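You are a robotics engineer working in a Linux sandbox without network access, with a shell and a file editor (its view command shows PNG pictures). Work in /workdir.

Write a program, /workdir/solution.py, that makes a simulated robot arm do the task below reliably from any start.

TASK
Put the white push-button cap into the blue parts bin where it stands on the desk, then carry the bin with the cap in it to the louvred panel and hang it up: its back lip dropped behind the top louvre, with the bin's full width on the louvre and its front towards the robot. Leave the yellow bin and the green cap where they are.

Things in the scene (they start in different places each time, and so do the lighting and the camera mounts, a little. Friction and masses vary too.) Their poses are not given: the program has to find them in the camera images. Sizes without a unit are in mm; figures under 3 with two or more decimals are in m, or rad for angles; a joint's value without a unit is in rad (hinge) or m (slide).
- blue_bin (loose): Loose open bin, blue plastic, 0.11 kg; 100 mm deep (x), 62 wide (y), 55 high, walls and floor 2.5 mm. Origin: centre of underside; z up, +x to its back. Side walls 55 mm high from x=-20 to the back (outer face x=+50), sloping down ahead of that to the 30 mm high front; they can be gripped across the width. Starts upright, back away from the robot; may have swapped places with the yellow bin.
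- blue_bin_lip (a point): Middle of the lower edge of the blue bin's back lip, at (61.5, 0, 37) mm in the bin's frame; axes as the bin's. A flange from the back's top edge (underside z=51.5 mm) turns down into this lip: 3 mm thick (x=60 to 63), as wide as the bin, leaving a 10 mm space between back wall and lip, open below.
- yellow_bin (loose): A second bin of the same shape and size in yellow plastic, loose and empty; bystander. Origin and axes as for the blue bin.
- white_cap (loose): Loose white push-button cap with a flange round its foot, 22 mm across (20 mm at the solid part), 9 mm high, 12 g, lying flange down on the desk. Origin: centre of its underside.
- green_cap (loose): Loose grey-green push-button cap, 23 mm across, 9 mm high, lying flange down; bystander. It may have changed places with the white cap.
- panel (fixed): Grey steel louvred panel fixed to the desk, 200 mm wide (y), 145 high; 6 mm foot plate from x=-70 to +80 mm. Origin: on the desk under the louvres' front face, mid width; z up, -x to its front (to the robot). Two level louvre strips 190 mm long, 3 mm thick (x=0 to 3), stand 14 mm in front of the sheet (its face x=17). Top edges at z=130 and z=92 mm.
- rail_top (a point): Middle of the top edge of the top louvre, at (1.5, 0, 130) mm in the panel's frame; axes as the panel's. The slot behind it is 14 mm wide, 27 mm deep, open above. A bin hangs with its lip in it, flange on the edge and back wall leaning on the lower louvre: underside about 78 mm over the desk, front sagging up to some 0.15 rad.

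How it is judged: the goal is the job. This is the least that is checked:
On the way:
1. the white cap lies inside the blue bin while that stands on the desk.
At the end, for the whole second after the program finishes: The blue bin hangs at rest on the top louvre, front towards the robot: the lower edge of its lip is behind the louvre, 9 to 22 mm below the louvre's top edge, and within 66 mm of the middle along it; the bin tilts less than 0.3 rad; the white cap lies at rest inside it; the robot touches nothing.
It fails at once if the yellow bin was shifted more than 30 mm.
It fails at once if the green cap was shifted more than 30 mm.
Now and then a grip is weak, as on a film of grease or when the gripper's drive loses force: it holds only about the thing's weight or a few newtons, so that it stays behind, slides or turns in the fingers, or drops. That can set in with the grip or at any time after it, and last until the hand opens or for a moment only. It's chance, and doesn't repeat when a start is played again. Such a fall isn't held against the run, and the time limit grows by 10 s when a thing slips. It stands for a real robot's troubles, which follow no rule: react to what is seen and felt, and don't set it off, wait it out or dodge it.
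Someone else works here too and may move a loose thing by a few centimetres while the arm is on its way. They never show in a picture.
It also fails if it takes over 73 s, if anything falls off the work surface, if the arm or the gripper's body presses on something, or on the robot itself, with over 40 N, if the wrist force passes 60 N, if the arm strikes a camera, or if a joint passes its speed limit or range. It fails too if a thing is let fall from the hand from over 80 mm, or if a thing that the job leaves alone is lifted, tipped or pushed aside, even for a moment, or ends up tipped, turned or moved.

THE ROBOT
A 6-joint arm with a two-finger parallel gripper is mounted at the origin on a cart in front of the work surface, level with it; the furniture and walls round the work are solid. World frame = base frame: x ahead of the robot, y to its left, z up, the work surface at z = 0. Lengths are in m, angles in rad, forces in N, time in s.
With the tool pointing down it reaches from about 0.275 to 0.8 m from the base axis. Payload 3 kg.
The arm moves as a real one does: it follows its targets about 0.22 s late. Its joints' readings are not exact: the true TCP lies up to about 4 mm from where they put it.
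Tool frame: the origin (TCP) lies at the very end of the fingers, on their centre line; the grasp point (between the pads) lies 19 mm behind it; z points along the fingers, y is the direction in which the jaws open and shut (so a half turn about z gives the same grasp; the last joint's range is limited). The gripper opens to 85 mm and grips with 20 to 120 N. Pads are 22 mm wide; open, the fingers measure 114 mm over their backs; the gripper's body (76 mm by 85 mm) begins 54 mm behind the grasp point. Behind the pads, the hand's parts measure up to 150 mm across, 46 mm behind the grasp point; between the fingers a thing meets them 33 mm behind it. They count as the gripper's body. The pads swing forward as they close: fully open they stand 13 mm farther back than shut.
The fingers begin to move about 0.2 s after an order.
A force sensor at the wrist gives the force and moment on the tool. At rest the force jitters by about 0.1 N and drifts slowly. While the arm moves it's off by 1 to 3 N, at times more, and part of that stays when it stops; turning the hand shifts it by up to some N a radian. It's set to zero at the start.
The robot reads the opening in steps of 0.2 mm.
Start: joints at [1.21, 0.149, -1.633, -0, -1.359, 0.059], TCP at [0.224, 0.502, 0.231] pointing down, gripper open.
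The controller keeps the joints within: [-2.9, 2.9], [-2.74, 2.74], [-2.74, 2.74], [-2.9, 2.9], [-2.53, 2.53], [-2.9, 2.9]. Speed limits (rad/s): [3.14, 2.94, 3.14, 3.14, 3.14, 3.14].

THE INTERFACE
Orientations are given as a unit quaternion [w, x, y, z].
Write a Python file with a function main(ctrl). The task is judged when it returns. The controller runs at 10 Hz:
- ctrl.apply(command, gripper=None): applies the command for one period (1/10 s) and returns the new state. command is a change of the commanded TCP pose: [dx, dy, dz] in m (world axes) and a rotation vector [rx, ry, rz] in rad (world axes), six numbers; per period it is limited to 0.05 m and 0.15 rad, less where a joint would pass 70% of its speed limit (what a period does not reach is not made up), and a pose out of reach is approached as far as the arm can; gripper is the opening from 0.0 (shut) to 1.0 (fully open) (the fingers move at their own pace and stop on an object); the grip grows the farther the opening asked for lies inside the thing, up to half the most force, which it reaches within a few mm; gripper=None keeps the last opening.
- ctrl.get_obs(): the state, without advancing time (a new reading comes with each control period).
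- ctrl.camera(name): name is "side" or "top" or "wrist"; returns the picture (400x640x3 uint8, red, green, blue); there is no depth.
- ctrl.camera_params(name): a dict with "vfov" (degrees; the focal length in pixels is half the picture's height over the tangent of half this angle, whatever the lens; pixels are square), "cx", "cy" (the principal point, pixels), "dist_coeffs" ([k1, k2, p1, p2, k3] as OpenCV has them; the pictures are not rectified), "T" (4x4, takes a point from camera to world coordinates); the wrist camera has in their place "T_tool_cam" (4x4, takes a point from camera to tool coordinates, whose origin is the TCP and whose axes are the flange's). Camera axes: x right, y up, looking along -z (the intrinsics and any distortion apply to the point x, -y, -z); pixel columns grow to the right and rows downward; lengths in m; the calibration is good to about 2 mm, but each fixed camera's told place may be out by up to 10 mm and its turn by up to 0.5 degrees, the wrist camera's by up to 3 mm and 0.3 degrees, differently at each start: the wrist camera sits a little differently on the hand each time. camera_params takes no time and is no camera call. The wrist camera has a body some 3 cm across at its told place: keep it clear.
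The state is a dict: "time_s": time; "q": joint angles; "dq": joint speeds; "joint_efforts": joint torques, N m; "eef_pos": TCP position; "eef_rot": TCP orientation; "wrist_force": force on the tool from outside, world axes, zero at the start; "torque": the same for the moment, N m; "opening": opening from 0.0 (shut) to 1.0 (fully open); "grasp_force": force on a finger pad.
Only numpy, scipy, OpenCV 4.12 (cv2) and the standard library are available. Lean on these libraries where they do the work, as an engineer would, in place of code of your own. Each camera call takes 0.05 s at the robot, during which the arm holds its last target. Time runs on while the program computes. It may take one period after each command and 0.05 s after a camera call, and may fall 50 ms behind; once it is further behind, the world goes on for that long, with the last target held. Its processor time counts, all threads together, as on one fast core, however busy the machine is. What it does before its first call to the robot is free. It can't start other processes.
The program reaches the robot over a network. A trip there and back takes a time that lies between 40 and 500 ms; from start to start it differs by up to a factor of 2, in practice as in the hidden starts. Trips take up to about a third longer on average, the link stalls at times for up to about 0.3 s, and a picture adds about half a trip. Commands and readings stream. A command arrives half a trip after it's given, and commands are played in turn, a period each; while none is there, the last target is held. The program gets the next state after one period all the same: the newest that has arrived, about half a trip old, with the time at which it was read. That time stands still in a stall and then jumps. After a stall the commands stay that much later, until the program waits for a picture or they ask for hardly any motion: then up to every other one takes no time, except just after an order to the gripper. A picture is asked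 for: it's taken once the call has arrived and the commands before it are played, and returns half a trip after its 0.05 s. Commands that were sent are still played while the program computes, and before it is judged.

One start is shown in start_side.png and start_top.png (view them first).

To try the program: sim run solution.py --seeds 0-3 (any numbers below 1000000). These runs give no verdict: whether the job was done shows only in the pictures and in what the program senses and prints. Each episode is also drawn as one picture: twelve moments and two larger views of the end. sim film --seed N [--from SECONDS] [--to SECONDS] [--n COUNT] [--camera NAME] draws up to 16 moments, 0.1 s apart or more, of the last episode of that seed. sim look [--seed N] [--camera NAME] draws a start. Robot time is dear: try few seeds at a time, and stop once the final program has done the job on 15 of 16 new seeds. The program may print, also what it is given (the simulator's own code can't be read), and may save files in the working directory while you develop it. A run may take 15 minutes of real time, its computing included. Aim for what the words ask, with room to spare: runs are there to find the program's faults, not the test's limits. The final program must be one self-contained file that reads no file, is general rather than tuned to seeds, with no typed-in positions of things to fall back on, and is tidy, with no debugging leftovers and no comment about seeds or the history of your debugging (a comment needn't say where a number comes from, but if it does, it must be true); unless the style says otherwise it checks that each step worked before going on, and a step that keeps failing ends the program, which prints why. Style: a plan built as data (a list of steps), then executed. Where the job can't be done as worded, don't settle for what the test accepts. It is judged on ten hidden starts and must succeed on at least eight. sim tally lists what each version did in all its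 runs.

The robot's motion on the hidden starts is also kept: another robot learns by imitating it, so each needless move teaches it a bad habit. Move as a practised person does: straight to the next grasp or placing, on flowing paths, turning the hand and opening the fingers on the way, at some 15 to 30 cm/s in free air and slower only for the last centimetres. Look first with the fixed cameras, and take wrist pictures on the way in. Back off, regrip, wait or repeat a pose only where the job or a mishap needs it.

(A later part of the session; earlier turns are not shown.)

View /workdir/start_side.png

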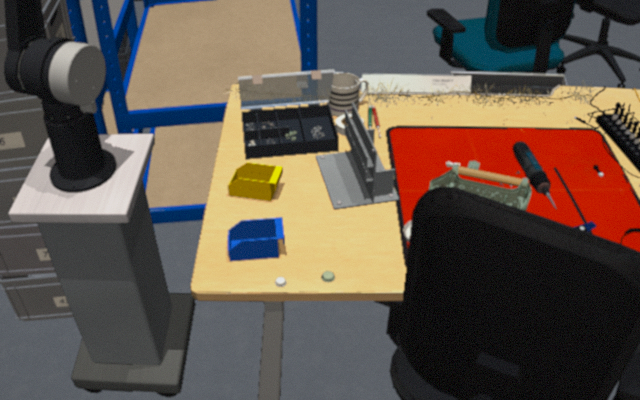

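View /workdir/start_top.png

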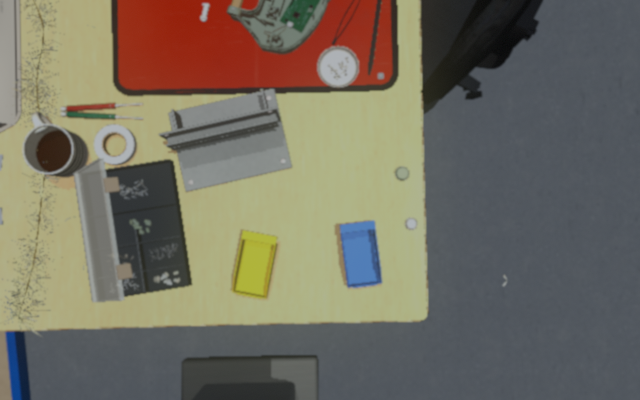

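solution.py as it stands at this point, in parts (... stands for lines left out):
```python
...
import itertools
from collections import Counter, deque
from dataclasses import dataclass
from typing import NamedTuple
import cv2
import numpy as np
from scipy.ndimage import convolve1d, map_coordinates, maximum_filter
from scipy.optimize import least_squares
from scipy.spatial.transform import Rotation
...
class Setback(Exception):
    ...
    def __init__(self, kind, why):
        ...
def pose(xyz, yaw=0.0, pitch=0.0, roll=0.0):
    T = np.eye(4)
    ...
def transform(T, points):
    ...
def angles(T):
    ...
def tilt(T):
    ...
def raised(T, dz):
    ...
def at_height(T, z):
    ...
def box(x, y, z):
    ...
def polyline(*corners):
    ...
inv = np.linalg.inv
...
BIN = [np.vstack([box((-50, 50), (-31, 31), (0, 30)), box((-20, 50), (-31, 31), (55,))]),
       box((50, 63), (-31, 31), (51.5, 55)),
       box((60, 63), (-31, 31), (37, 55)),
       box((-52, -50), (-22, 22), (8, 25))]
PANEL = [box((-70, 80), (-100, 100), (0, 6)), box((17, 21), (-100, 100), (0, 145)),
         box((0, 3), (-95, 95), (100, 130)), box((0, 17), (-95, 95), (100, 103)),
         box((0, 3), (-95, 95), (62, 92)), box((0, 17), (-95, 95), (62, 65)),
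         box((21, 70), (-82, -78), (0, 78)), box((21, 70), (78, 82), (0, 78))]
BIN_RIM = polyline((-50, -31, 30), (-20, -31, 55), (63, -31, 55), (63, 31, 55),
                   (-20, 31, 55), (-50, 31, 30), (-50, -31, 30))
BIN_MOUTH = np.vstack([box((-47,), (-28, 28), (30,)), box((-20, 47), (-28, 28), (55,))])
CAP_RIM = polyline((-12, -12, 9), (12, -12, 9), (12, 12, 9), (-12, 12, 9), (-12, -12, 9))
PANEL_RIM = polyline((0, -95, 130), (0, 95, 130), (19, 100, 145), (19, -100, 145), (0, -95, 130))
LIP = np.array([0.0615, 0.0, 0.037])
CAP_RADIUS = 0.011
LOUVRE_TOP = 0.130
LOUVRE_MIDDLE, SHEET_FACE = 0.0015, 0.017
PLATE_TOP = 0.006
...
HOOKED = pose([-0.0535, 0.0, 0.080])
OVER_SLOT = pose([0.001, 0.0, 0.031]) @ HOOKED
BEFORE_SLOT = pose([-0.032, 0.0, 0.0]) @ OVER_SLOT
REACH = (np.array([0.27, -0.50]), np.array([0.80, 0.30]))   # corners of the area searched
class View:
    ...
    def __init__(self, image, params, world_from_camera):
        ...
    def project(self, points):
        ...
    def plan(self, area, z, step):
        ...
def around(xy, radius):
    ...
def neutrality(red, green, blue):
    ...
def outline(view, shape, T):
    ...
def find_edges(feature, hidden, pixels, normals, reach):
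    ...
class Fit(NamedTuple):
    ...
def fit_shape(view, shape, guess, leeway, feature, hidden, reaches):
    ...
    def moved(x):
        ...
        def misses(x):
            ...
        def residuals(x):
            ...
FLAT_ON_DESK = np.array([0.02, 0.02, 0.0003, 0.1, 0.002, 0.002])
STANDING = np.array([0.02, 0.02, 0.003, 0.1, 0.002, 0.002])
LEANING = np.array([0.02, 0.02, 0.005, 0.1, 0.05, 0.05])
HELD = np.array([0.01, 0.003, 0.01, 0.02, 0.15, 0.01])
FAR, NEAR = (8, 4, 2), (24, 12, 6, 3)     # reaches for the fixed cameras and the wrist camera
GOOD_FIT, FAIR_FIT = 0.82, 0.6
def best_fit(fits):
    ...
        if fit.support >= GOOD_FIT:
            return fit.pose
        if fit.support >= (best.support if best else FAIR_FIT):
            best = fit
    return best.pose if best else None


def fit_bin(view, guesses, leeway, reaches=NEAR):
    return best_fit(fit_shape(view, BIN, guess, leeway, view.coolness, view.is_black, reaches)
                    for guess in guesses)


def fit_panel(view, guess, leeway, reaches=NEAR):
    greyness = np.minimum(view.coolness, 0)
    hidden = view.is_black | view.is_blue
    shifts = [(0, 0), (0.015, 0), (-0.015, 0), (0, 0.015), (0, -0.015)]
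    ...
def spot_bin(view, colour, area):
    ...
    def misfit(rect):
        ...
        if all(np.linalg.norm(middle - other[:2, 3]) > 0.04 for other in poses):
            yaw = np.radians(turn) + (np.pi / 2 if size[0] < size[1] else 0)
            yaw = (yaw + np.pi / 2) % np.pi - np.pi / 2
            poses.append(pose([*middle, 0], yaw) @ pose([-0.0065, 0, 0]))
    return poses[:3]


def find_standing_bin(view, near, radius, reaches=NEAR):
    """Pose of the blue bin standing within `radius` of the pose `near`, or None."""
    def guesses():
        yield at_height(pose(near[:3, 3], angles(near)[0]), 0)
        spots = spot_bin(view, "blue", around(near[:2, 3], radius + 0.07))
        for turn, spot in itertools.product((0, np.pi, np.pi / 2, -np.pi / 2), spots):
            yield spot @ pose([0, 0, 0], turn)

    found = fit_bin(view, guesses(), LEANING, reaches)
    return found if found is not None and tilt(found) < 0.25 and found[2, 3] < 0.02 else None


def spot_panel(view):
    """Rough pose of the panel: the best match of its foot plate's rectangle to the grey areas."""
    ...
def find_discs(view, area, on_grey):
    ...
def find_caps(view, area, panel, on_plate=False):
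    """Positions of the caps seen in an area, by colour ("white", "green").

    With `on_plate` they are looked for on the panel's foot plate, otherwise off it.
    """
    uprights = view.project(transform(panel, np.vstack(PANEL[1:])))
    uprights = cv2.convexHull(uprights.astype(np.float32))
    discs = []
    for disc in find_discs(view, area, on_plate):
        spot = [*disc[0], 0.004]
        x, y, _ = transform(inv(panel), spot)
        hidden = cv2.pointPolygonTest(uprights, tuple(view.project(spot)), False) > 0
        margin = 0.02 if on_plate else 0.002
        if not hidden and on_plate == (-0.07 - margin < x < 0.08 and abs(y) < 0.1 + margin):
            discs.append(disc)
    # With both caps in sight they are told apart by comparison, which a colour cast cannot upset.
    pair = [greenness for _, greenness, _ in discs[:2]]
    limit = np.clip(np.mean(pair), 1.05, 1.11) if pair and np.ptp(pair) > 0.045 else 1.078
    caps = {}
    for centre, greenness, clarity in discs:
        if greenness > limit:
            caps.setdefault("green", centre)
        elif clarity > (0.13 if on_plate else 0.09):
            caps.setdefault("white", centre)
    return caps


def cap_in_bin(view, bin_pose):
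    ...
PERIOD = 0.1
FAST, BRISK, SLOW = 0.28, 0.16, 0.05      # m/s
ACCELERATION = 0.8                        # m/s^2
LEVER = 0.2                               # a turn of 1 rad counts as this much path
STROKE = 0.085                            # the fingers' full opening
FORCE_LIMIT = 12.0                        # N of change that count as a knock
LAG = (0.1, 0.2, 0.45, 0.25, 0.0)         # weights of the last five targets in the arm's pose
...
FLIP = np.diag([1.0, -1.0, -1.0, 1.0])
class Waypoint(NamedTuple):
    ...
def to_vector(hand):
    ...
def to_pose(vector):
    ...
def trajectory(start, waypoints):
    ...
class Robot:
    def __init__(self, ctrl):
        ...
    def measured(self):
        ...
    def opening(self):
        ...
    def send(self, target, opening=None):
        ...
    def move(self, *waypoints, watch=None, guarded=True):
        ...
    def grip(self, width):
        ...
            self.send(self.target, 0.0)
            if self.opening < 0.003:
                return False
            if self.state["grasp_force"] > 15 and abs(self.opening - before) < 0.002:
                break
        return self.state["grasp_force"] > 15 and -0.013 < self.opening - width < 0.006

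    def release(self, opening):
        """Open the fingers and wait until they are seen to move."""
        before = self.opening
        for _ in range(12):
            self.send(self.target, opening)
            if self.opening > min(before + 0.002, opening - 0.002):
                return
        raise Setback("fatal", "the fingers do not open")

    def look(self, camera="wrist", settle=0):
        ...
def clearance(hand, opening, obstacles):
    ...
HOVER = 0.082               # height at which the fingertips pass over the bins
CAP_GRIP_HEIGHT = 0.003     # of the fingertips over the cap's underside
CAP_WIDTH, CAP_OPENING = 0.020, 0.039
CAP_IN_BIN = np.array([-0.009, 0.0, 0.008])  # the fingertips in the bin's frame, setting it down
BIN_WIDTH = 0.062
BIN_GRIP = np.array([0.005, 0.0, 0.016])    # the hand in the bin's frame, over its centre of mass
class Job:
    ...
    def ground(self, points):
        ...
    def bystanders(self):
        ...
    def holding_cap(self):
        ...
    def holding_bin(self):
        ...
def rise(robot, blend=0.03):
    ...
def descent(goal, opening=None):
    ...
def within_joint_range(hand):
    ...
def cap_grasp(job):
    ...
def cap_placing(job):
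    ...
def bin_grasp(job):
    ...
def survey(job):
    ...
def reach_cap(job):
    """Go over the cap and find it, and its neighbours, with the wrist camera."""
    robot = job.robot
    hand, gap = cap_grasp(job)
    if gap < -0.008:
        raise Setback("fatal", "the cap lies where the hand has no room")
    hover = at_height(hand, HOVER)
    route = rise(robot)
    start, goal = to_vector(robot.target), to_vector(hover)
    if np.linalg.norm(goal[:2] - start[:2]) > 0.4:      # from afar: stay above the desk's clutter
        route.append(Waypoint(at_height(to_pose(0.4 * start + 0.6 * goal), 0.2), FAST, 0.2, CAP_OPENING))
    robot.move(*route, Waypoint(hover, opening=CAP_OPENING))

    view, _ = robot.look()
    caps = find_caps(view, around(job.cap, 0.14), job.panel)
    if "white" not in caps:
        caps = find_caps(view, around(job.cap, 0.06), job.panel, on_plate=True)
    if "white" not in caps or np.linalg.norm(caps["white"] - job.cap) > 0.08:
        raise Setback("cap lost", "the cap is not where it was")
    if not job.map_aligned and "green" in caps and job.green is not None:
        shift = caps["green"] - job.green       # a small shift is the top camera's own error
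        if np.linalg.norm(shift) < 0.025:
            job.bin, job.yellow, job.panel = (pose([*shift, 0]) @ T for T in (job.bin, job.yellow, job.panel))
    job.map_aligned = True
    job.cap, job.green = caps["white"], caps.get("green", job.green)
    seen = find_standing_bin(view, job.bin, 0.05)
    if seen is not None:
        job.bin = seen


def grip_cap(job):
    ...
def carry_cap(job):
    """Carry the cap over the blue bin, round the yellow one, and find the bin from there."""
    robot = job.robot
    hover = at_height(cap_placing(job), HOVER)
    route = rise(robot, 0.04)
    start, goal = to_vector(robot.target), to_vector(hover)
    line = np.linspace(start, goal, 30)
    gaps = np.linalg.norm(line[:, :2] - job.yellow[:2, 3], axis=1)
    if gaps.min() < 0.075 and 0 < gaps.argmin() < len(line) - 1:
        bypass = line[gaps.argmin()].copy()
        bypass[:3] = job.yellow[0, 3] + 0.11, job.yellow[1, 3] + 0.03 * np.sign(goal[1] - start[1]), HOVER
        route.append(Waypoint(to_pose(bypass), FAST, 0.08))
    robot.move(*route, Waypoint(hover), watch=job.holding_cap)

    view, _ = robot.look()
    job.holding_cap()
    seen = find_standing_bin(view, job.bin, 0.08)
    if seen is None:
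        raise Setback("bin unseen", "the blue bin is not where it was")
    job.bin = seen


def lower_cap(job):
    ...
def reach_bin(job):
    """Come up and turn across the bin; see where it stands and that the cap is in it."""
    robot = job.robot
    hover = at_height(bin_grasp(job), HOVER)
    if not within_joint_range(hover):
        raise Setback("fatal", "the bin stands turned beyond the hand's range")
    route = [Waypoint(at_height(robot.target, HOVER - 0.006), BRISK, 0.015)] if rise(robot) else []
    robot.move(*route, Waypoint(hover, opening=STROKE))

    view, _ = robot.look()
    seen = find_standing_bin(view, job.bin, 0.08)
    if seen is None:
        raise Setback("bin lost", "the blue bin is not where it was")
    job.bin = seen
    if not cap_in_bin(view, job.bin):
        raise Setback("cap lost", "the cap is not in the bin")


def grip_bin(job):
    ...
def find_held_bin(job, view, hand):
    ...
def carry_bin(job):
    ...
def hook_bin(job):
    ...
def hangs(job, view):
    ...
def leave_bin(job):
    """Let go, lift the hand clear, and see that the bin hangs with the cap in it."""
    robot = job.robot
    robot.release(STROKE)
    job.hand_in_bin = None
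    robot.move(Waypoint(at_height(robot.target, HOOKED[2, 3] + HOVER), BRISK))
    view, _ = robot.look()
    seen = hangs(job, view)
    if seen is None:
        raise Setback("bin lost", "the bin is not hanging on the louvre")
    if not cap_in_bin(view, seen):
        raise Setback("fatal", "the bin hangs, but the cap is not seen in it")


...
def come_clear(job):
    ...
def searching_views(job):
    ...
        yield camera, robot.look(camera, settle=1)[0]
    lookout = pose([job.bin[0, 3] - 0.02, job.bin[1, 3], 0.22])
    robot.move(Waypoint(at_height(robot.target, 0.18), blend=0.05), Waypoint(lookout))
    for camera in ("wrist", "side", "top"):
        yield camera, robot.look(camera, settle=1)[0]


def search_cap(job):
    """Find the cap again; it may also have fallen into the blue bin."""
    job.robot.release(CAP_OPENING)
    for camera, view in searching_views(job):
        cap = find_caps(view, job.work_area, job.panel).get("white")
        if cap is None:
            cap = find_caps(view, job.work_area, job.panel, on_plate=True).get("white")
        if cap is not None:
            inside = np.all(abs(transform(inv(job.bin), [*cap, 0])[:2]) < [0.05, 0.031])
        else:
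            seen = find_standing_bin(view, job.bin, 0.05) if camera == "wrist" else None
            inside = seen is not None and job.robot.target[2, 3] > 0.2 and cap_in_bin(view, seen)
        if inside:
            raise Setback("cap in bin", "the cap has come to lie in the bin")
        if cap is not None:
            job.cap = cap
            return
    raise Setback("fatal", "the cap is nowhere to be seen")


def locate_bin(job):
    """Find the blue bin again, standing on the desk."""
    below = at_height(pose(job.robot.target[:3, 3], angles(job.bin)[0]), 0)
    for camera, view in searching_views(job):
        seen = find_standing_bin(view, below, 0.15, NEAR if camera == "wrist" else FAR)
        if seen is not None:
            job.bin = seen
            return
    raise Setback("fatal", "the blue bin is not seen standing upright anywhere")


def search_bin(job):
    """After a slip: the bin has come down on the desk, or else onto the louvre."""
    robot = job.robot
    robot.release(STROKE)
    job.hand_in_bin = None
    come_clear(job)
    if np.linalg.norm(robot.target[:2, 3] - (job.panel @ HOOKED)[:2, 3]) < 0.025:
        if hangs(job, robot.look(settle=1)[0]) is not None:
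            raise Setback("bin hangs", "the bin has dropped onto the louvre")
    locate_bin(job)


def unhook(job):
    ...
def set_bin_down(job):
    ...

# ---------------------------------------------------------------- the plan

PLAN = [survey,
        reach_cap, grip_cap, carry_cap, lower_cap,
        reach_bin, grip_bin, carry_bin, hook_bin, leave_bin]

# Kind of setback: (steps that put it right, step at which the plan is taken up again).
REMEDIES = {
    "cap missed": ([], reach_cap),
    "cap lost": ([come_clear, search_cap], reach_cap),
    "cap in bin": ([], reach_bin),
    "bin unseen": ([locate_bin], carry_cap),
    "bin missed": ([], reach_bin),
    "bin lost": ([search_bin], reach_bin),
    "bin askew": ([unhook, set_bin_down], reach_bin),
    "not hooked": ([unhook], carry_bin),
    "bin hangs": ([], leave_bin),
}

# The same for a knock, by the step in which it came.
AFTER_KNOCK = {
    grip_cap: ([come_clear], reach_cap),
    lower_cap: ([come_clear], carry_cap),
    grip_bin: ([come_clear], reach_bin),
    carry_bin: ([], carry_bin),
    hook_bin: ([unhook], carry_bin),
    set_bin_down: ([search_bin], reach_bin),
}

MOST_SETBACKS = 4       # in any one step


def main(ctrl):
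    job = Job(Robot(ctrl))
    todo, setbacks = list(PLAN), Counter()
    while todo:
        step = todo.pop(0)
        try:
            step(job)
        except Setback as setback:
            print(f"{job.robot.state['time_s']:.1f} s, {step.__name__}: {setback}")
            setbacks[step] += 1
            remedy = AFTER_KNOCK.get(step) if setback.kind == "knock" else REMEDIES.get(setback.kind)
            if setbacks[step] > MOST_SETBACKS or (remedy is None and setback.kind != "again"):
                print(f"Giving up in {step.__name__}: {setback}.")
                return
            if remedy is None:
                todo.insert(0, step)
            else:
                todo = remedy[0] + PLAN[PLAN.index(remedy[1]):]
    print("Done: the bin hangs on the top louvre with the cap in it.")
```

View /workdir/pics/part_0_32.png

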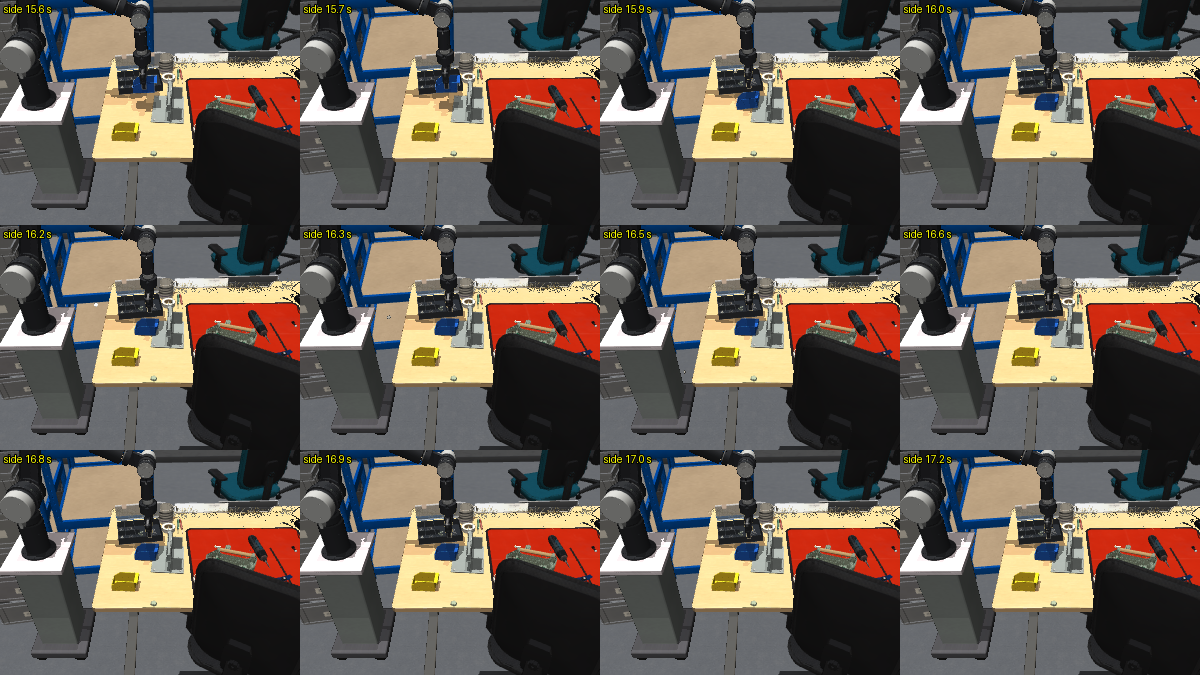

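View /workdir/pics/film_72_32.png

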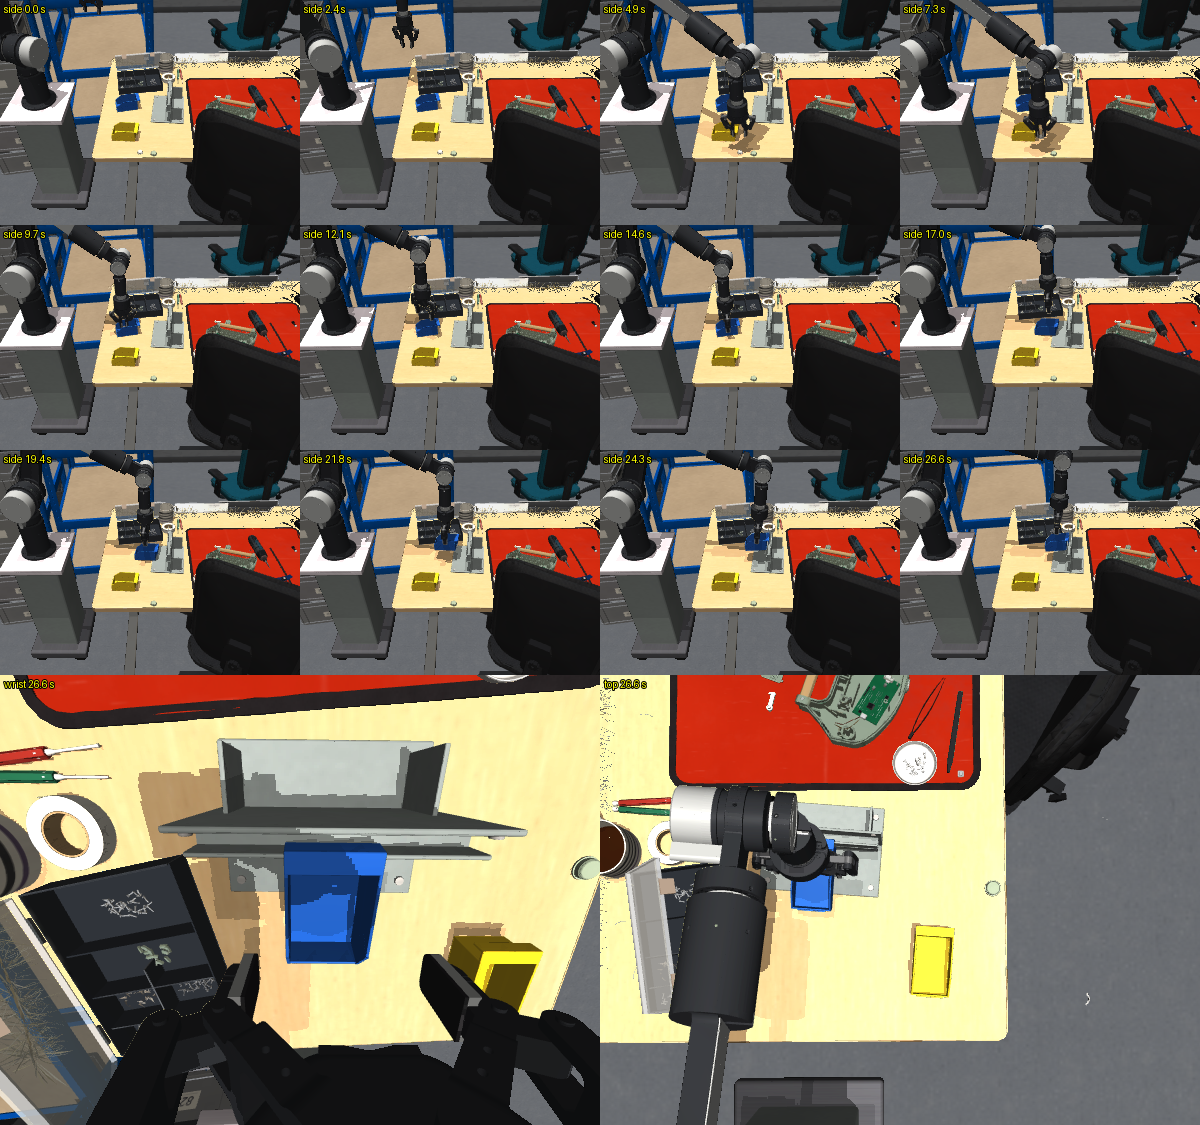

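```bash
cd /workdir; python3 - <<'E'
s=open('solution.py').read()
def rep(a,b,n=None):
    global s
    assert a in s,a
    s=s.replace(a,b)
a=s.index('    def release(self'); b=s.index('    def look(')
s=s[:a]+'''    def open_past(self, opening, enough):
        """Order an opening and wait, if need be, until the fingers are `enough` apart."""
        for _ in range(20):
            if self.opening > enough:
                return
            self.send(self.target, opening)
        raise Setback("fatal", "the fingers do not open")

    def release(self, opening):
        """Open the fingers and wait until they are seen to move."""
        self.open_past(opening, min(self.opening + 0.002, opening - 0.002))

'''+s[b:]
rep('''    robot.move(*route, Waypoint(hover, opening=STROKE))
''','''    robot.move(*route, Waypoint(hover, opening=STROKE))
    robot.open_past(STROKE, BIN_WIDTH + 0.01)
''')
rep('''def fit_bin(view, guesses, leeway, reaches=NEAR):
    return best_fit(fit_shape(view, BIN, guess, leeway, view.coolness, view.is_black, reaches)
                    for guess in guesses)
''','''def fit_bin(view, guesses, leeway, reaches=NEAR, covered=False):
    hidden = view.is_black | covered
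    return best_fit(fit_shape(view, BIN, guess, leeway, view.coolness, hidden, reaches)
                    for guess in guesses)
''')
rep('''def find_standing_bin(view, near, radius, reaches=NEAR):''','''def behind_uprights(view, panel):
    """The pixels in which the panel's sheet and louvres hide the desk."""
    mask = np.zeros(view.image.shape[:2], np.uint8)
    corners = view.project(transform(panel, np.vstack(PANEL[1:])))
    cv2.fillConvexPoly(mask, cv2.convexHull(corners.astype(np.int32)), 1)
    return mask > 0


def find_standing_bin(view, near, radius, panel, reaches=NEAR):''')
rep("fit_bin(view, guesses(), LEANING, reaches)","fit_bin(view, guesses(), LEANING, reaches, behind_uprights(view, panel))")
rep('''    uprights = view.project(transform(panel, np.vstack(PANEL[1:])))
    uprights = cv2.convexHull(uprights.astype(np.float32))
''','''    covered = behind_uprights(view, panel)
''')
rep('''        hidden = cv2.pointPolygonTest(uprights, tuple(view.project(spot)), False) > 0
''','''        hidden = map_coordinates(covered, view.project([spot]).T[::-1], order=0)[0]
''')
rep("job.bin, 0.05)","job.bin, 0.05, job.panel)")
rep("job.bin, 0.08)","job.bin, 0.08, job.panel)")
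rep("below, 0.15,","below, 0.15, job.panel,")
a=s.index('def search_cap'); b=s.index('def locate_bin')
s=s[:a]+'''def search_cap(job):
    """Find the cap again; it may also have fallen into the blue bin."""
    job.robot.open_past(STROKE, BIN_WIDTH + 0.01)       # the fingers out of the camera's way
    for camera, view in searching_views(job):
        seen = find_standing_bin(view, job.bin, 0.05, job.panel) if camera == "wrist" else None
        if seen is not None:
            job.bin = seen
            if cap_in_bin(view, seen):
                raise Setback("cap in bin", "the cap has come to lie in the bin")
        for on_plate in (False, True):
            cap = find_caps(view, job.work_area, job.panel, on_plate).get("white")
            if cap is not None and np.any(abs(transform(inv(job.bin), [*cap, 0])[:2]) > [0.05, 0.031]):
                job.cap = cap
                return
    raise Setback("fatal", "the cap is nowhere to be seen")


'''+s[b:]
rep('''    robot.release(STROKE)
    job.hand_in_bin = None
    come_clear(job)''','''    robot.open_past(STROKE, BIN_WIDTH + 0.01)
    job.hand_in_bin = None
    come_clear(job)''')
a=s.index('# Kind of setback')
s=s[:a]+'''# Kind of setback: (steps that put it right, step at which the plan is taken up again).
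# With None for that step, the one that failed is tried again.
REMEDIES = {
    "again": ([], None),
    "knock": ([come_clear], None),
    "cap missed": ([], reach_cap),
    "cap lost": ([come_clear, search_cap], reach_cap),
    "cap in bin": ([], reach_bin),
    "bin unseen": ([locate_bin], carry_cap),
    "bin missed": ([], reach_bin),
    "bin lost": ([search_bin], reach_bin),
    "bin askew": ([unhook, set_bin_down], reach_bin),
    "not hooked": ([unhook], carry_bin),
    "bin hangs": ([], leave_bin),
}

# After a knock in one of these steps, the hand looks again before its next try.
AFTER_KNOCK = {
    grip_cap: ([come_clear], reach_cap),
    lower_cap: ([come_clear], carry_cap),
    grip_bin: ([come_clear], reach_bin),
    hook_bin: ([unhook], carry_bin),
    set_bin_down: ([search_bin], reach_bin),
}

MOST_SETBACKS = 4       # in any one step


def main(ctrl):
    job = Job(Robot(ctrl))
    todo, setbacks = list(PLAN), Counter()
    while todo:
        step = todo.pop(0)
        try:
            step(job)
        except Setback as setback:
            setbacks[step] += 1
            if setback.kind == "fatal" or setbacks[step] > MOST_SETBACKS:
                print(f"Giving up in {step.__name__}: {setback}.")
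                return
            print(f"{job.robot.state['time_s']:.1f} s, {step.__name__}: {setback}.")
            remedy, resume = REMEDIES[setback.kind]
            if setback.kind == "knock":
                remedy, resume = AFTER_KNOCK.get(step, (remedy, resume))
            todo = remedy + ([step] + todo if resume is None else PLAN[PLAN.index(resume):])
    print("Done: the bin hangs on the top louvre with the cap in it.")
'''
open('solution.py','w').write(s)
E
sed -n '215,900p' solution.py
```

```text
        def misses(x):
            return ((view.project(transform(moved(x), points)) - edges) * normals).sum(axis=1)

        def residuals(x):
            miss = misses(x)
            return np.r_[np.sign(miss) * scale * np.sqrt(np.log1p((miss / scale) ** 2)), x]

        x = least_squares(residuals, x, max_nfev=8, ftol=1e-3).x
    return Fit(moved(x), (abs(misses(x)) < 1.2).sum() / max(visible.sum(), found.sum()))


# Leeways for fit_shape.
FLAT_ON_DESK = np.array([0.02, 0.02, 0.0003, 0.1, 0.002, 0.002])
STANDING = np.array([0.02, 0.02, 0.003, 0.1, 0.002, 0.002])
LEANING = np.array([0.02, 0.02, 0.005, 0.1, 0.05, 0.05])
HELD = np.array([0.01, 0.003, 0.01, 0.02, 0.15, 0.01])
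FAR, NEAR = (8, 4, 2), (24, 12, 6, 3)     # reaches for the fixed cameras and the wrist camera
GOOD_FIT, FAIR_FIT = 0.82, 0.6


def best_fit(fits):
    """The first good fit, or else the best one if it is fair, or else None."""
    best = None
    for fit in fits:
        if fit.support >= GOOD_FIT:
            return fit.pose
        if fit.support >= (best.support if best else FAIR_FIT):
            best = fit
    return best.pose if best else None


def fit_bin(view, guesses, leeway, reaches=NEAR, covered=False):
    hidden = view.is_black | covered
    return best_fit(fit_shape(view, BIN, guess, leeway, view.coolness, hidden, reaches)
                    for guess in guesses)


def fit_panel(view, guess, leeway, reaches=NEAR):
    greyness = np.minimum(view.coolness, 0)
    hidden = view.is_black | view.is_blue
    shifts = [(0, 0), (0.015, 0), (-0.015, 0), (0, 0.015), (0, -0.015)]
    return best_fit(fit_shape(view, PANEL, guess @ pose([*shift, 0]), leeway, greyness, hidden, reaches)
                    for shift in shifts)


def spot_bin(view, colour, area):
    """Rough poses, back away from the robot, of the patches that may be the bin of a colour."""
    step = 0.002
    red, green, blue = view.plan(area, 0.04, step)
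    if colour == "blue":
        strength = (blue - red) / (blue + red + 20)
    else:
        yellow = np.minimum(red, green)
        strength = (yellow - blue) / (yellow + blue + 20) * (green > 0.7 * red)

    def misfit(rect):
        return abs(max(rect[1]) * step - 0.113) + abs(min(rect[1]) * step - 0.062)

    rects = []
    for level in (0.34, 0.28, 0.22, 0.16, 0.1):     # the colours' strength varies with the light
        mask = (strength > level).astype(np.uint8)
        contours, _ = cv2.findContours(mask, cv2.RETR_EXTERNAL, cv2.CHAIN_APPROX_SIMPLE)
        rects += [cv2.minAreaRect(c) for c in contours if 0.002 < cv2.contourArea(c) * step ** 2 < 0.015]
        if any(misfit(rect) < 0.02 for rect in rects):
            break
    poses = []
    for centre, size, turn in sorted(rects, key=misfit):
        middle = area[0] + np.array(centre) * step
        if all(np.linalg.norm(middle - other[:2, 3]) > 0.04 for other in poses):
            yaw = np.radians(turn) + (np.pi / 2 if size[0] < size[1] else 0)
            yaw = (yaw + np.pi / 2) % np.pi - np.pi / 2
            poses.append(pose([*middle, 0], yaw) @ pose([-0.0065, 0, 0]))
    return poses[:3]


def behind_uprights(view, panel):
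    """The pixels in which the panel's sheet and louvres hide the desk."""
    mask = np.zeros(view.image.shape[:2], np.uint8)
    corners = view.project(transform(panel, np.vstack(PANEL[1:])))
    cv2.fillConvexPoly(mask, cv2.convexHull(corners.astype(np.int32)), 1)
    return mask > 0


def find_standing_bin(view, near, radius, panel, reaches=NEAR):
    """Pose of the blue bin standing within `radius` of the pose `near`, or None."""
    def guesses():
        yield at_height(pose(near[:3, 3], angles(near)[0]), 0)
        spots = spot_bin(view, "blue", around(near[:2, 3], radius + 0.07))
        for turn, spot in itertools.product((0, np.pi, np.pi / 2, -np.pi / 2), spots):
            yield spot @ pose([0, 0, 0], turn)

    found = fit_bin(view, guesses(), LEANING, reaches, behind_uprights(view, panel))
    return found if found is not None and tilt(found) < 0.25 and found[2, 3] < 0.02 else None


def spot_panel(view):
    """Rough pose of the panel: the best match of its foot plate's rectangle to the grey areas."""
    step = 0.005
    red, green, blue = view.plan(REACH, PLATE_TOP, step)
    grey = ((neutrality(red, green, blue) > 0.8) & (green > 55)).astype(np.float32)
    u, v = np.meshgrid(*[np.arange(-29, 30) * step] * 2)
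    matches = []
    for yaw in np.arange(-0.7, 0.71, 0.07):
        x, y = u * np.cos(yaw) + v * np.sin(yaw), v * np.cos(yaw) - u * np.sin(yaw)
        outside = np.maximum(abs(x) - 0.075, abs(y) - 0.1)
        plate, border = outside < 0, (outside > 0) & (outside < 0.02)
        kernel = plate / plate.sum() - border / border.sum()
        _, score, _, cell = cv2.minMaxLoc(cv2.filter2D(grey, -1, kernel))
        matches.append((score, yaw, cell))
    _, yaw, cell = max(matches)
    return pose([*(REACH[0] + np.array(cell) * step), 0], yaw) @ pose([-0.005, 0, 0])


def find_discs(view, area, on_grey):
    """Pale discs of a cap's size, clearest first, as (position, greenness, clarity).

    Such a disc is more neutral in colour than the desk or blue bin round it or, with
    `on_grey`, brighter than its surroundings.  Something else may adjoin it on one side.
    """
    step, margin = 0.002, 9
    red, green, blue = view.plan(area, 0.004, step)
    if on_grey:
        feature = 0.6 * np.log(blue + 10)
        ground = green > 50
    else:
        feature = neutrality(red, green, blue)
        desk = (red > 1.15 * blue) & (green > 0.6 * red) & (green > 50)
        ground = desk | (blue > 1.6 * red + 25)
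    distance = np.hypot(*np.mgrid[-7:8, -7:8]) * step
    core = (distance < 0.0085) / (distance < 0.0085).sum()
    inside = cv2.filter2D(feature, -1, core)
    outside = cv2.blur(np.where(ground, feature, feature.max()), (3, 3))
    shifts = [np.round(0.0175 / step * np.array([np.sin(a), np.cos(a)])).astype(int)
              for a in np.arange(16) * np.pi / 8]
    ring = np.array([np.roll(outside, shift, axis=(0, 1)) for shift in shifts])
    contrast = 0.4 * np.tanh(np.clip(inside - ring, 0, None) / 0.4)
    plain = contrast > 0.06
    enclosed = (plain.sum(axis=0) >= 11) & ((plain != np.roll(plain, 1, axis=0)).sum(axis=0) <= 2)
    clarity = enclosed * contrast.mean(axis=0) * plain.mean(axis=0) ** 2
    peaks = (clarity > 0.04) & (clarity == maximum_filter(clarity, 9))

    discs = []
    for row, col in np.argwhere(peaks[margin:-margin, margin:-margin]) + margin:
        patch = np.s_[row - 7:row + 8, col - 7:col + 8]
        r, g, b = ((channel[patch] * core).sum() + 1 for channel in (red, green, blue))
        level = (inside[row, col] + np.median(ring[:, row, col])) / 2
        blob = (feature[patch] > level) & (green[patch] > 50) & (distance < 0.0145)
        large = blob.sum() * step ** 2 > 0.64 * np.pi * CAP_RADIUS ** 2
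        if large and neutrality(r, g, b) > 0.72 and g > 0.975 * np.sqrt(r * b):
            centre = area[0] + (np.argwhere(blob).mean(axis=0) + [row - 7, col - 7])[::-1] * step
            discs.append((centre, g / np.sqrt(r * b), clarity[row, col]))
    return sorted(discs, key=lambda disc: -disc[2])


def find_caps(view, area, panel, on_plate=False):
    """Positions of the caps seen in an area, by colour ("white", "green").

    With `on_plate` they are looked for on the panel's foot plate, otherwise off it.
    """
    covered = behind_uprights(view, panel)
    discs = []
    for disc in find_discs(view, area, on_plate):
        spot = [*disc[0], 0.004]
        x, y, _ = transform(inv(panel), spot)
        hidden = map_coordinates(covered, view.project([spot]).T[::-1], order=0)[0]
        margin = 0.02 if on_plate else 0.002
        if not hidden and on_plate == (-0.07 - margin < x < 0.08 and abs(y) < 0.1 + margin):
            discs.append(disc)
    # With both caps in sight they are told apart by comparison, which a colour cast cannot upset.
    pair = [greenness for _, greenness, _ in discs[:2]]
    limit = np.clip(np.mean(pair), 1.05, 1.11) if pair and np.ptp(pair) > 0.045 else 1.078
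    caps = {}
    for centre, greenness, clarity in discs:
        if greenness > limit:
            caps.setdefault("green", centre)
        elif clarity > (0.13 if on_plate else 0.09):
            caps.setdefault("white", centre)
    return caps


def cap_in_bin(view, bin_pose):
    """Whether a good part of a white cap shows through the bin's mouth."""
    mouth = np.zeros(view.image.shape[:2], np.uint8)
    corners = view.project(transform(bin_pose, BIN_MOUTH))
    cv2.fillConvexPoly(mouth, cv2.convexHull(corners.astype(np.int32)), 1)
    red, green, blue = view.image[cv2.erode(mouth, np.ones((3, 3), np.uint8)) > 0].T
    white = (neutrality(red, green, blue) > 0.7) & (green > 65)
    centre, edge = view.project(transform(bin_pose, [[0, 0, 0.01], [0, CAP_RADIUS, 0.01]]))
    return white.sum() > 0.2 * np.pi * np.sum((edge - centre) ** 2)


# ---------------------------------------------------------------- moving

PERIOD = 0.1
FAST, BRISK, SLOW = 0.28, 0.16, 0.05      # m/s
ACCELERATION = 0.8                        # m/s^2
LEVER = 0.2                               # a turn of 1 rad counts as this much path
STROKE = 0.085                            # the fingers' full opening
FORCE_LIMIT = 12.0                        # N of change that count as a knock
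LAG = (0.1, 0.2, 0.45, 0.25, 0.0)         # weights of the last five targets in the arm's pose

# The "hand" frame is the tool frame turned half about x, so that its z points up like the
# things' frames.  The jaws move along its y; the wrist camera sits on its +x side.
FLIP = np.diag([1.0, -1.0, -1.0, 1.0])


class Waypoint(NamedTuple):
    pose: np.ndarray
    speed: float = FAST     # on the way to it
    blend: float = 0.03     # the corner is rounded from this far before it
    opening: float = None   # ordered on the way to it


def to_vector(hand):
    """A hand pose as a point of the space in which paths are laid out.

    The yaw is taken within half a turn of the arm's direction, as the last joint has it.
    """
    yaw, pitch, roll = angles(hand)
    bearing = np.arctan2(hand[1, 3], hand[0, 3])
    yaw = bearing + (yaw - bearing + np.pi) % (2 * np.pi) - np.pi
    return np.r_[hand[:3, 3], LEVER * np.array([yaw, pitch, roll])]


def to_pose(vector):
    return pose(vector[:3], *(vector[3:] / LEVER))


def trajectory(start, waypoints):
    """Targets for each period along a rounded path, and the waypoint that each one leads to."""
    corners, kept = [to_vector(start)], []
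    for waypoint in waypoints:
        corner = to_vector(waypoint.pose)
        if np.linalg.norm(corner - corners[-1]) > 2e-4:
            corners.append(corner)
            kept.append(waypoint)
    if not kept:
        return []
    legs = np.diff(corners, axis=0)
    lengths = np.linalg.norm(legs, axis=1)
    headings = legs / lengths[:, None]
    path, owner = [corners[0]], [0]
    u = np.linspace(0, 1, 21)[1:, None]
    for i, waypoint in enumerate(kept):
        corner, last = corners[i + 1], i + 1 == len(kept)
        blend = 0 if last else min(waypoint.blend, 0.49 * lengths[i], 0.49 * lengths[i + 1])
        entry = corner - blend * headings[i]
        count = int(np.linalg.norm(entry - path[-1]) / 0.002) + 3
        path.extend(np.linspace(path[-1], entry, count)[1:])
        owner.extend([i] * (count - 1))
        if not last:
            exit_ = corner + blend * headings[i + 1]
            path.extend((1 - u) ** 2 * entry + 2 * u * (1 - u) * corner + u ** 2 * exit_)
            owner.extend([i] * 10 + [i + 1] * 10)

    path = np.array(path)
    ds = np.linalg.norm(np.diff(path, axis=0), axis=1)
    tangents = np.diff(path, axis=0) / ds[:, None]
    curvature = 2 * np.linalg.norm(np.diff(tangents, axis=0), axis=1) / (ds[1:] + ds[:-1])
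    speed = np.array([kept[i].speed for i in owner])
    speed[1:-1] = np.minimum(speed[1:-1], np.sqrt(ACCELERATION / (curvature + 1e-6)))
    speed[[0, -1]] = 0
    gain = 2 * ACCELERATION * np.r_[0, np.cumsum(ds)]
    from_start = np.minimum.accumulate(speed ** 2 - gain) + gain
    to_stop = np.minimum.accumulate((speed ** 2 + gain)[::-1])[::-1] - gain
    speed = np.sqrt(np.clip(np.minimum(from_start, to_stop), 0, None))
    times = np.r_[0, np.cumsum(2 * ds / (speed[1:] + speed[:-1]))]

    ticks = np.linspace(0, times[-1], int(np.ceil(times[-1] / PERIOD)) + 1)
    ticks = convolve1d(np.r_[ticks, ticks[-1]], [0.2, 0.6, 0.2], mode="nearest")[1:]
    targets = np.column_stack([np.interp(ticks, times, column) for column in path.T])
    owners = np.take(owner, np.searchsorted(times, ticks), mode="clip")
    return [(to_pose(target), kept[i]) for target, i in zip(targets, owners)]


class Robot:
    def __init__(self, ctrl):
        self.ctrl = ctrl
        self.state = ctrl.get_obs()
        self.target = self.measured()
        self.recent = deque([self.target] * len(LAG), maxlen=len(LAG))

    def measured(self):
        T = pose(self.state["eef_pos"])
        T[:3, :3] = Rotation.from_quat(self.state["eef_rot"], scalar_first=True).as_matrix()
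        return T @ FLIP

    @property
    def opening(self):
        return self.state["opening"] * STROKE

    def send(self, target, opening=None):
        turn = Rotation.from_matrix(target[:3, :3] @ self.target[:3, :3].T).as_rotvec()
        command = np.r_[target[:3, 3] - self.target[:3, 3], turn]
        self.state = self.ctrl.apply(command, gripper=None if opening is None else opening / STROKE)
        self.target = target
        self.recent.append(target)

    def move(self, *waypoints, watch=None, guarded=True):
        """Follow the waypoints, calling `watch` each period; a knock stops the move."""
        expected = np.linspace(self.state["wrist_force"], 0, 12)    # a load at the start may fade
        for target, waypoint in trajectory(self.target, waypoints):
            self.send(target, waypoint.opening)
            if watch:
                watch()
            if guarded and np.linalg.norm(self.state["wrist_force"] - expected, axis=1).min() > FORCE_LIMIT:
                self.send(raised(self.measured(), 0.01))
                raise Setback("knock", "the hand met something on its way")

    def grip(self, width):
        """Close the fingers; whether they came to rest, pressing firmly, on something that wide."""
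        for _ in range(14):
            before = self.opening
            self.send(self.target, 0.0)
            if self.opening < 0.003:
                return False
            if self.state["grasp_force"] > 15 and abs(self.opening - before) < 0.002:
                break
        return self.state["grasp_force"] > 15 and -0.013 < self.opening - width < 0.006

    def open_past(self, opening, enough):
        """Order an opening and wait, if need be, until the fingers are `enough` apart."""
        for _ in range(20):
            if self.opening > enough:
                return
            self.send(self.target, opening)
        raise Setback("fatal", "the fingers do not open")
< truncated lines 328-346 >
...era)
        mount = hand @ FLIP @ params["T_tool_cam"] if camera == "wrist" else params["T"]
        return View(image, params, mount), hand


def clearance(hand, opening, obstacles):
    """Sideways gap between the lowered hand and the nearest of some points on things' rims."""
    x, y, z = transform(inv(hand), obstacles).T
    half_depth = np.interp(z, [0.038, 0.044, 0.065, 0.073], [0.013, 0.020, 0.020, 0.038])
    half_width = opening / 2 + np.interp(z, [0.038, 0.048, 0.09], [0.015, 0.032, 0.045])
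    camera_side = np.where(z > 0.12, 0.1, half_depth)
    gaps = np.max([x - camera_side, -x - half_depth, abs(y) - half_width], axis=0)
    return gaps[z > -0.002].min(initial=1.0)


# ---------------------------------------------------------------- the steps

HOVER = 0.082               # height at which the fingertips pass over the bins
CAP_GRIP_HEIGHT = 0.003     # of the fingertips over the cap's underside
CAP_WIDTH, CAP_OPENING = 0.020, 0.039
CAP_IN_BIN = np.array([-0.009, 0.0, 0.008])  # the fingertips in the bin's frame, setting it down
BIN_WIDTH = 0.062
BIN_GRIP = np.array([0.005, 0.0, 0.016])    # the hand in the bin's frame, over its centre of mass


@dataclass
class Job:
    """The robot and what is known of the things; caps are xy positions, the rest poses."""
    robot: Robot
    cap: np.ndarray = None
    green: np.ndarray = None
    bin: np.ndarray = None
    yellow: np.ndarray = None
    panel: np.ndarray = None
    work_area: tuple = None             # corners of the stretch of desk that they take up
    hand_in_bin: np.ndarray = None      # while the bin is held
    map_aligned: bool = False

    def ground(self, points):
        """Height of what lies under some points: the panel's foot plate, or the desk."""
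        x, y, _ = transform(inv(self.panel), np.atleast_2d(points)).T
        return PLATE_TOP if np.any((abs(x - 0.005) < 0.078) & (abs(y) < 0.103)) else 0.0

    def bystanders(self):
        rims = [transform(self.yellow, BIN_RIM), transform(self.panel, PANEL_RIM)]
        if self.green is not None:
            rims.append(CAP_RIM + [*self.green, 0])
        return np.vstack(rims)

    def holding_cap(self):
        if self.robot.opening < 0.005:
            raise Setback("cap lost", "the cap has slipped out of the fingers")

    def holding_bin(self):
        if self.robot.opening < BIN_WIDTH - 0.016:
            raise Setback("bin lost", "the bin has slipped out of the fingers")


def rise(robot, blend=0.03):
    """The waypoint, if one is needed, that takes the hand clear of the bins before it travels."""
    if robot.target[2, 3] > HOVER - 0.012:
        return []
    return [Waypoint(at_height(robot.target, HOVER), BRISK, blend)]


def descent(goal, opening=None):
    """Waypoints from hovering: line up above the bins' rims, come down, and slow at the end."""
    return [Waypoint(at_height(goal, HOVER - 0.014), FAST, 0.01, opening),
            Waypoint(raised(goal, 0.01), BRISK), Waypoint(goal, SLOW)]


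def within_joint_range(hand):
    turn = to_vector(hand)[3] / LEVER - np.arctan2(hand[1, 3], hand[0, 3])
    return abs(turn) < 2.75


def cap_grasp(job):
    """Hand pose on the cap: clear of its neighbours, and turned as for the bin if possible."""
    obstacles = np.vstack([job.bystanders(), transform(job.bin, BIN_RIM)])
    spot = [*job.cap, job.ground([*job.cap, 0]) + CAP_GRIP_HEIGHT]
    yaw = angles(job.bin)[0] + np.pi / 2
    options = []
    for turn in np.radians(np.arange(-180, 180, 15)):
        hand = pose(spot, yaw + turn)
        if within_joint_range(hand):
            gap = clearance(hand, CAP_OPENING, obstacles)
            turning = abs(turn) + abs(to_vector(hand) - to_vector(job.robot.target))[3] / LEVER
            options.append((min(gap, 0.007) - 0.0015 * turning, gap, hand))
    _, gap, hand = max(options, key=lambda option: option[0])
    return hand, gap


def cap_placing(job):
    """Hand pose in the bin, jaws along its length: that way the fingers reach its floor."""
    spot = transform(job.bin, CAP_IN_BIN)
    spot[2] = CAP_IN_BIN[2] + job.ground(transform(job.bin, BIN[0]))
    hands = [pose(spot, angles(job.bin)[0] + turn) for turn in (np.pi / 2, -np.pi / 2)]
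    return next(hand for hand in hands if within_joint_range(hand))


def bin_grasp(job):
    """Hand pose across the bin; higher up if the wrist camera would come down on the panel."""
    spot = transform(job.bin, BIN_GRIP)
    spot[2] = BIN_GRIP[2] + job.ground(spot)
    hand = pose(spot, angles(job.bin)[0])
    x, y, _ = transform(inv(job.panel) @ hand, [0.08, 0.022, 0])
    if x > -0.03 and abs(y) < 0.135:
        hand = at_height(hand, max(hand[2, 3], 0.034))
    return hand


def survey(job):
    """Find all the things with the top camera, and with the side camera any that it misses."""
    for camera in ("top", "side"):
        view, _ = job.robot.look(camera)
        if job.bin is None:
            job.bin = fit_bin(view, spot_bin(view, "blue", REACH), FLAT_ON_DESK, FAR)
        if job.yellow is None:
            job.yellow = next(iter(spot_bin(view, "yellow", REACH)), None)
        if job.panel is None:
            job.panel = fit_panel(view, spot_panel(view), FLAT_ON_DESK, FAR)
        if job.cap is None and job.panel is not None:
            caps = find_caps(view, REACH, job.panel)
            job.cap, job.green = caps.get("white"), caps.get("green")
        things = {"white cap": job.cap, "blue bin": job.bin, "yellow bin": job.yellow, "panel": job.panel}
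        missing = [name for name, place in things.items() if place is None]
        if not missing:
            places = np.array([job.cap, job.bin[:2, 3], job.yellow[:2, 3], job.panel[:2, 3]])
            job.work_area = places.min(axis=0) - 0.11, places.max(axis=0) + 0.08
            return
    raise Setback("again", "not found: " + ", ".join(missing))


def reach_cap(job):
    """Go over the cap and find it, and its neighbours, with the wrist camera."""
    robot = job.robot
    hand, gap = cap_grasp(job)
    if gap < -0.008:
        raise Setback("fatal", "the cap lies where the hand has no room")
    hover = at_height(hand, HOVER)
    route = rise(robot)
    start, goal = to_vector(robot.target), to_vector(hover)
    if np.linalg.norm(goal[:2] - start[:2]) > 0.4:      # from afar: stay above the desk's clutter
        route.append(Waypoint(at_height(to_pose(0.4 * start + 0.6 * goal), 0.2), FAST, 0.2, CAP_OPENING))
    robot.move(*route, Waypoint(hover, opening=CAP_OPENING))

    view, _ = robot.look()
    caps = find_caps(view, around(job.cap, 0.14), job.panel)
    if "white" not in caps:
        caps = find_caps(view, around(job.cap, 0.06), job.panel, on_plate=True)
    if "white" not in caps or np.linalg.norm(caps["white"] - job.cap) > 0.08:
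        raise Setback("cap lost", "the cap is not where it was")
    if not job.map_aligned and "green" in caps and job.green is not None:
        shift = caps["green"] - job.green       # a small shift is the top camera's own error
        if np.linalg.norm(shift) < 0.025:
            job.bin, job.yellow, job.panel = (pose([*shift, 0]) @ T for T in (job.bin, job.yellow, job.panel))
    job.map_aligned = True
    job.cap, job.green = caps["white"], caps.get("green", job.green)
    seen = find_standing_bin(view, job.bin, 0.05, job.panel)
    if seen is not None:
        job.bin = seen


def grip_cap(job):
    hand, gap = cap_grasp(job)
    if gap < 0:
        raise Setback("fatal", "the cap lies where the hand has no room")
    job.robot.move(*descent(hand, CAP_OPENING))
    if not job.robot.grip(CAP_WIDTH):
        job.robot.release(CAP_OPENING)
        raise Setback("cap missed", "no firm grip on the cap")


def carry_cap(job):
    """Carry the cap over the blue bin, round the yellow one, and find the bin from there."""
    robot = job.robot
    hover = at_height(cap_placing(job), HOVER)
    route = rise(robot, 0.04)
    start, goal = to_vector(robot.target), to_vector(hover)
    line = np.linspace(start, goal, 30)
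    gaps = np.linalg.norm(line[:, :2] - job.yellow[:2, 3], axis=1)
    if gaps.min() < 0.075 and 0 < gaps.argmin() < len(line) - 1:
        bypass = line[gaps.argmin()].copy()
        bypass[:3] = job.yellow[0, 3] + 0.11, job.yellow[1, 3] + 0.03 * np.sign(goal[1] - start[1]), HOVER
        route.append(Waypoint(to_pose(bypass), FAST, 0.08))
    robot.move(*route, Waypoint(hover), watch=job.holding_cap)

    view, _ = robot.look()
    job.holding_cap()
    seen = find_standing_bin(view, job.bin, 0.08, job.panel)
    if seen is None:
        raise Setback("bin unseen", "the blue bin is not where it was")
    job.bin = seen


def lower_cap(job):
    job.robot.move(*descent(cap_placing(job)))
    job.robot.release(CAP_WIDTH + 0.008)


def reach_bin(job):
    """Come up and turn across the bin; see where it stands and that the cap is in it."""
    robot = job.robot
    hover = at_height(bin_grasp(job), HOVER)
    if not within_joint_range(hover):
        raise Setback("fatal", "the bin stands turned beyond the hand's range")
    route = [Waypoint(at_height(robot.target, HOVER - 0.006), BRISK, 0.015)] if rise(robot) else []
    robot.move(*route, Waypoint(hover, opening=STROKE))
    robot.open_past(STROKE, BIN_WIDTH + 0.01)

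    view, _ = robot.look()
    seen = find_standing_bin(view, job.bin, 0.08, job.panel)
    if seen is None:
        raise Setback("bin lost", "the blue bin is not where it was")
    job.bin = seen
    if not cap_in_bin(view, job.bin):
        raise Setback("cap lost", "the cap is not in the bin")


def grip_bin(job):
    hand = bin_grasp(job)
    opening = STROKE if clearance(hand, STROKE, job.bystanders()) > 0.006 else BIN_WIDTH + 0.012
    if clearance(hand, opening, job.bystanders()) < 0:
        raise Setback("fatal", "the bin stands where the fingers have no room")
    job.robot.move(*descent(hand, opening))
    if not job.robot.grip(BIN_WIDTH):
        job.robot.release(opening)
        raise Setback("bin missed", "no firm grip on the bin")
    job.hand_in_bin = inv(job.bin) @ hand
    job.hand_in_bin[1, 3] = 0


def find_held_bin(job, view, hand):
    """Pose of the bin in the fingers, where it may have slid or turned; updates the grip."""
    pads = pose([0, 0, 0.02])
    slips = [(0, 0), (0.015, 0), (0.01, 0.3), (0.01, -0.3), (0.028, 0), (0.015, 0.6), (0.015, -0.6)]
    guesses = (hand @ pads @ pose([0, 0, -slide], 0, turn) @ inv(job.hand_in_bin @ pads)
               for slide, turn in slips)
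    seen = fit_bin(view, guesses, HELD)
    job.holding_bin()
    if seen is None:
        raise Setback("bin askew", "the bin is not seen as it was gripped")
    job.hand_in_bin = inv(seen) @ hand
    return seen


def carry_bin(job):
    """Carry the bin to just before the slot; measure both it and the louvre there."""
    robot = job.robot
    route = []
    start = inv(job.panel) @ robot.target @ inv(job.hand_in_bin)
    too_near = transform(start, BIN_RIM)[:, 0].max() + 0.015
    if too_near > 0:            # come away from the louvres before rising past them
        lift = 0.003 if start[2, 3] < 0.04 else 0.0
        start = pose([-too_near, 0, lift]) @ start
        route.append(Waypoint(job.panel @ start @ job.hand_in_bin, SLOW, 0.008))
    if start[2, 3] < 0.04:
        route.append(Waypoint(job.panel @ at_height(start, 0.078) @ job.hand_in_bin, BRISK, 0.04))
    robot.move(*route, Waypoint(job.panel @ BEFORE_SLOT @ job.hand_in_bin, 0.22), watch=job.holding_bin)

    view, hand = robot.look(settle=2)
    find_held_bin(job, view, hand)
    if tilt(job.hand_in_bin) > 0.3 or job.hand_in_bin[2, 3] > 0.042:
        raise Setback("bin askew", "the bin has slipped too far in the fingers")
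    seen = fit_panel(view, job.panel, STANDING)
    if seen is None:
        raise Setback("again", "the louvre is not seen clearly")
    job.panel = seen


def hook_bin(job):
    """Take the lip over the louvre and down into the slot, and see that it is in."""
    robot = job.robot
    before, over, hooked = (job.panel @ place @ job.hand_in_bin for place in (
        pose([-0.016, 0, 0]) @ OVER_SLOT, OVER_SLOT, HOOKED))
    robot.move(Waypoint(before, 0.1, 0.01), Waypoint(over, 0.08, 0.008), Waypoint(hooked, SLOW),
               watch=job.holding_bin)

    view, hand = robot.look(settle=1)
    x, _, z = transform(inv(job.panel) @ find_held_bin(job, view, hand), LIP)
    if not (LOUVRE_MIDDLE < x < SHEET_FACE and z < LOUVRE_TOP - 0.005):
        raise Setback("not hooked", "the lip is not in the slot")


def hangs(job, view):
    """Pose of the bin if it is seen hanging on the top louvre, else None."""
    flange = pose([0.056, 0, 0.0515])
    guesses = (job.panel @ HOOKED @ flange @ pose([-0.002, 0, -0.001], 0, -sag) @ inv(flange)
               for sag in (0.12, 0.0))
    seen = fit_bin(view, guesses, HELD * [1, 4, 1, 3, 1, 1])
    if seen is None:
        return None
    x, y, z = transform(inv(job.panel) @ seen, LIP)
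    hooked = LOUVRE_MIDDLE < x < SHEET_FACE and abs(y) < 0.06 and 0.006 < LOUVRE_TOP - z < 0.022
    return seen if hooked and tilt(seen) < 0.3 else None


def leave_bin(job):
    """Let go, lift the hand clear, and see that the bin hangs with the cap in it."""
    robot = job.robot
    robot.release(STROKE)
    job.hand_in_bin = None
    robot.move(Waypoint(at_height(robot.target, HOOKED[2, 3] + HOVER), BRISK))
    view, _ = robot.look()
    seen = hangs(job, view)
    if seen is None:
        raise Setback("bin lost", "the bin is not hanging on the louvre")
    if not cap_in_bin(view, seen):
        raise Setback("fatal", "the bin hangs, but the cap is not seen in it")


# ---------------------------------------------------------------- remedies

def come_clear(job):
    """Lift the hand, and whatever it holds, straight up to where it can see and travel."""
    robot = job.robot
    robot.move(*rise(robot), guarded=False)


def searching_views(job):
    """Pictures in which to look for a lost thing: from here, then from high over the blue bin."""
    robot = job.robot
    for camera in ("wrist", "side", "top"):
        yield camera, robot.look(camera, settle=1)[0]
    lookout = pose([job.bin[0, 3] - 0.02, job.bin[1, 3], 0.22])
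    robot.move(Waypoint(at_height(robot.target, 0.18), blend=0.05), Waypoint(lookout))
    for camera in ("wrist", "side", "top"):
        yield camera, robot.look(camera, settle=1)[0]


def search_cap(job):
    """Find the cap again; it may also have fallen into the blue bin."""
    job.robot.open_past(STROKE, BIN_WIDTH + 0.01)       # the fingers out of the camera's way
    for camera, view in searching_views(job):
        seen = find_standing_bin(view, job.bin, 0.05, job.panel) if camera == "wrist" else None
        if seen is not None:
            job.bin = seen
            if cap_in_bin(view, seen):
                raise Setback("cap in bin", "the cap has come to lie in the bin")
        for on_plate in (False, True):
            cap = find_caps(view, job.work_area, job.panel, on_plate).get("white")
```

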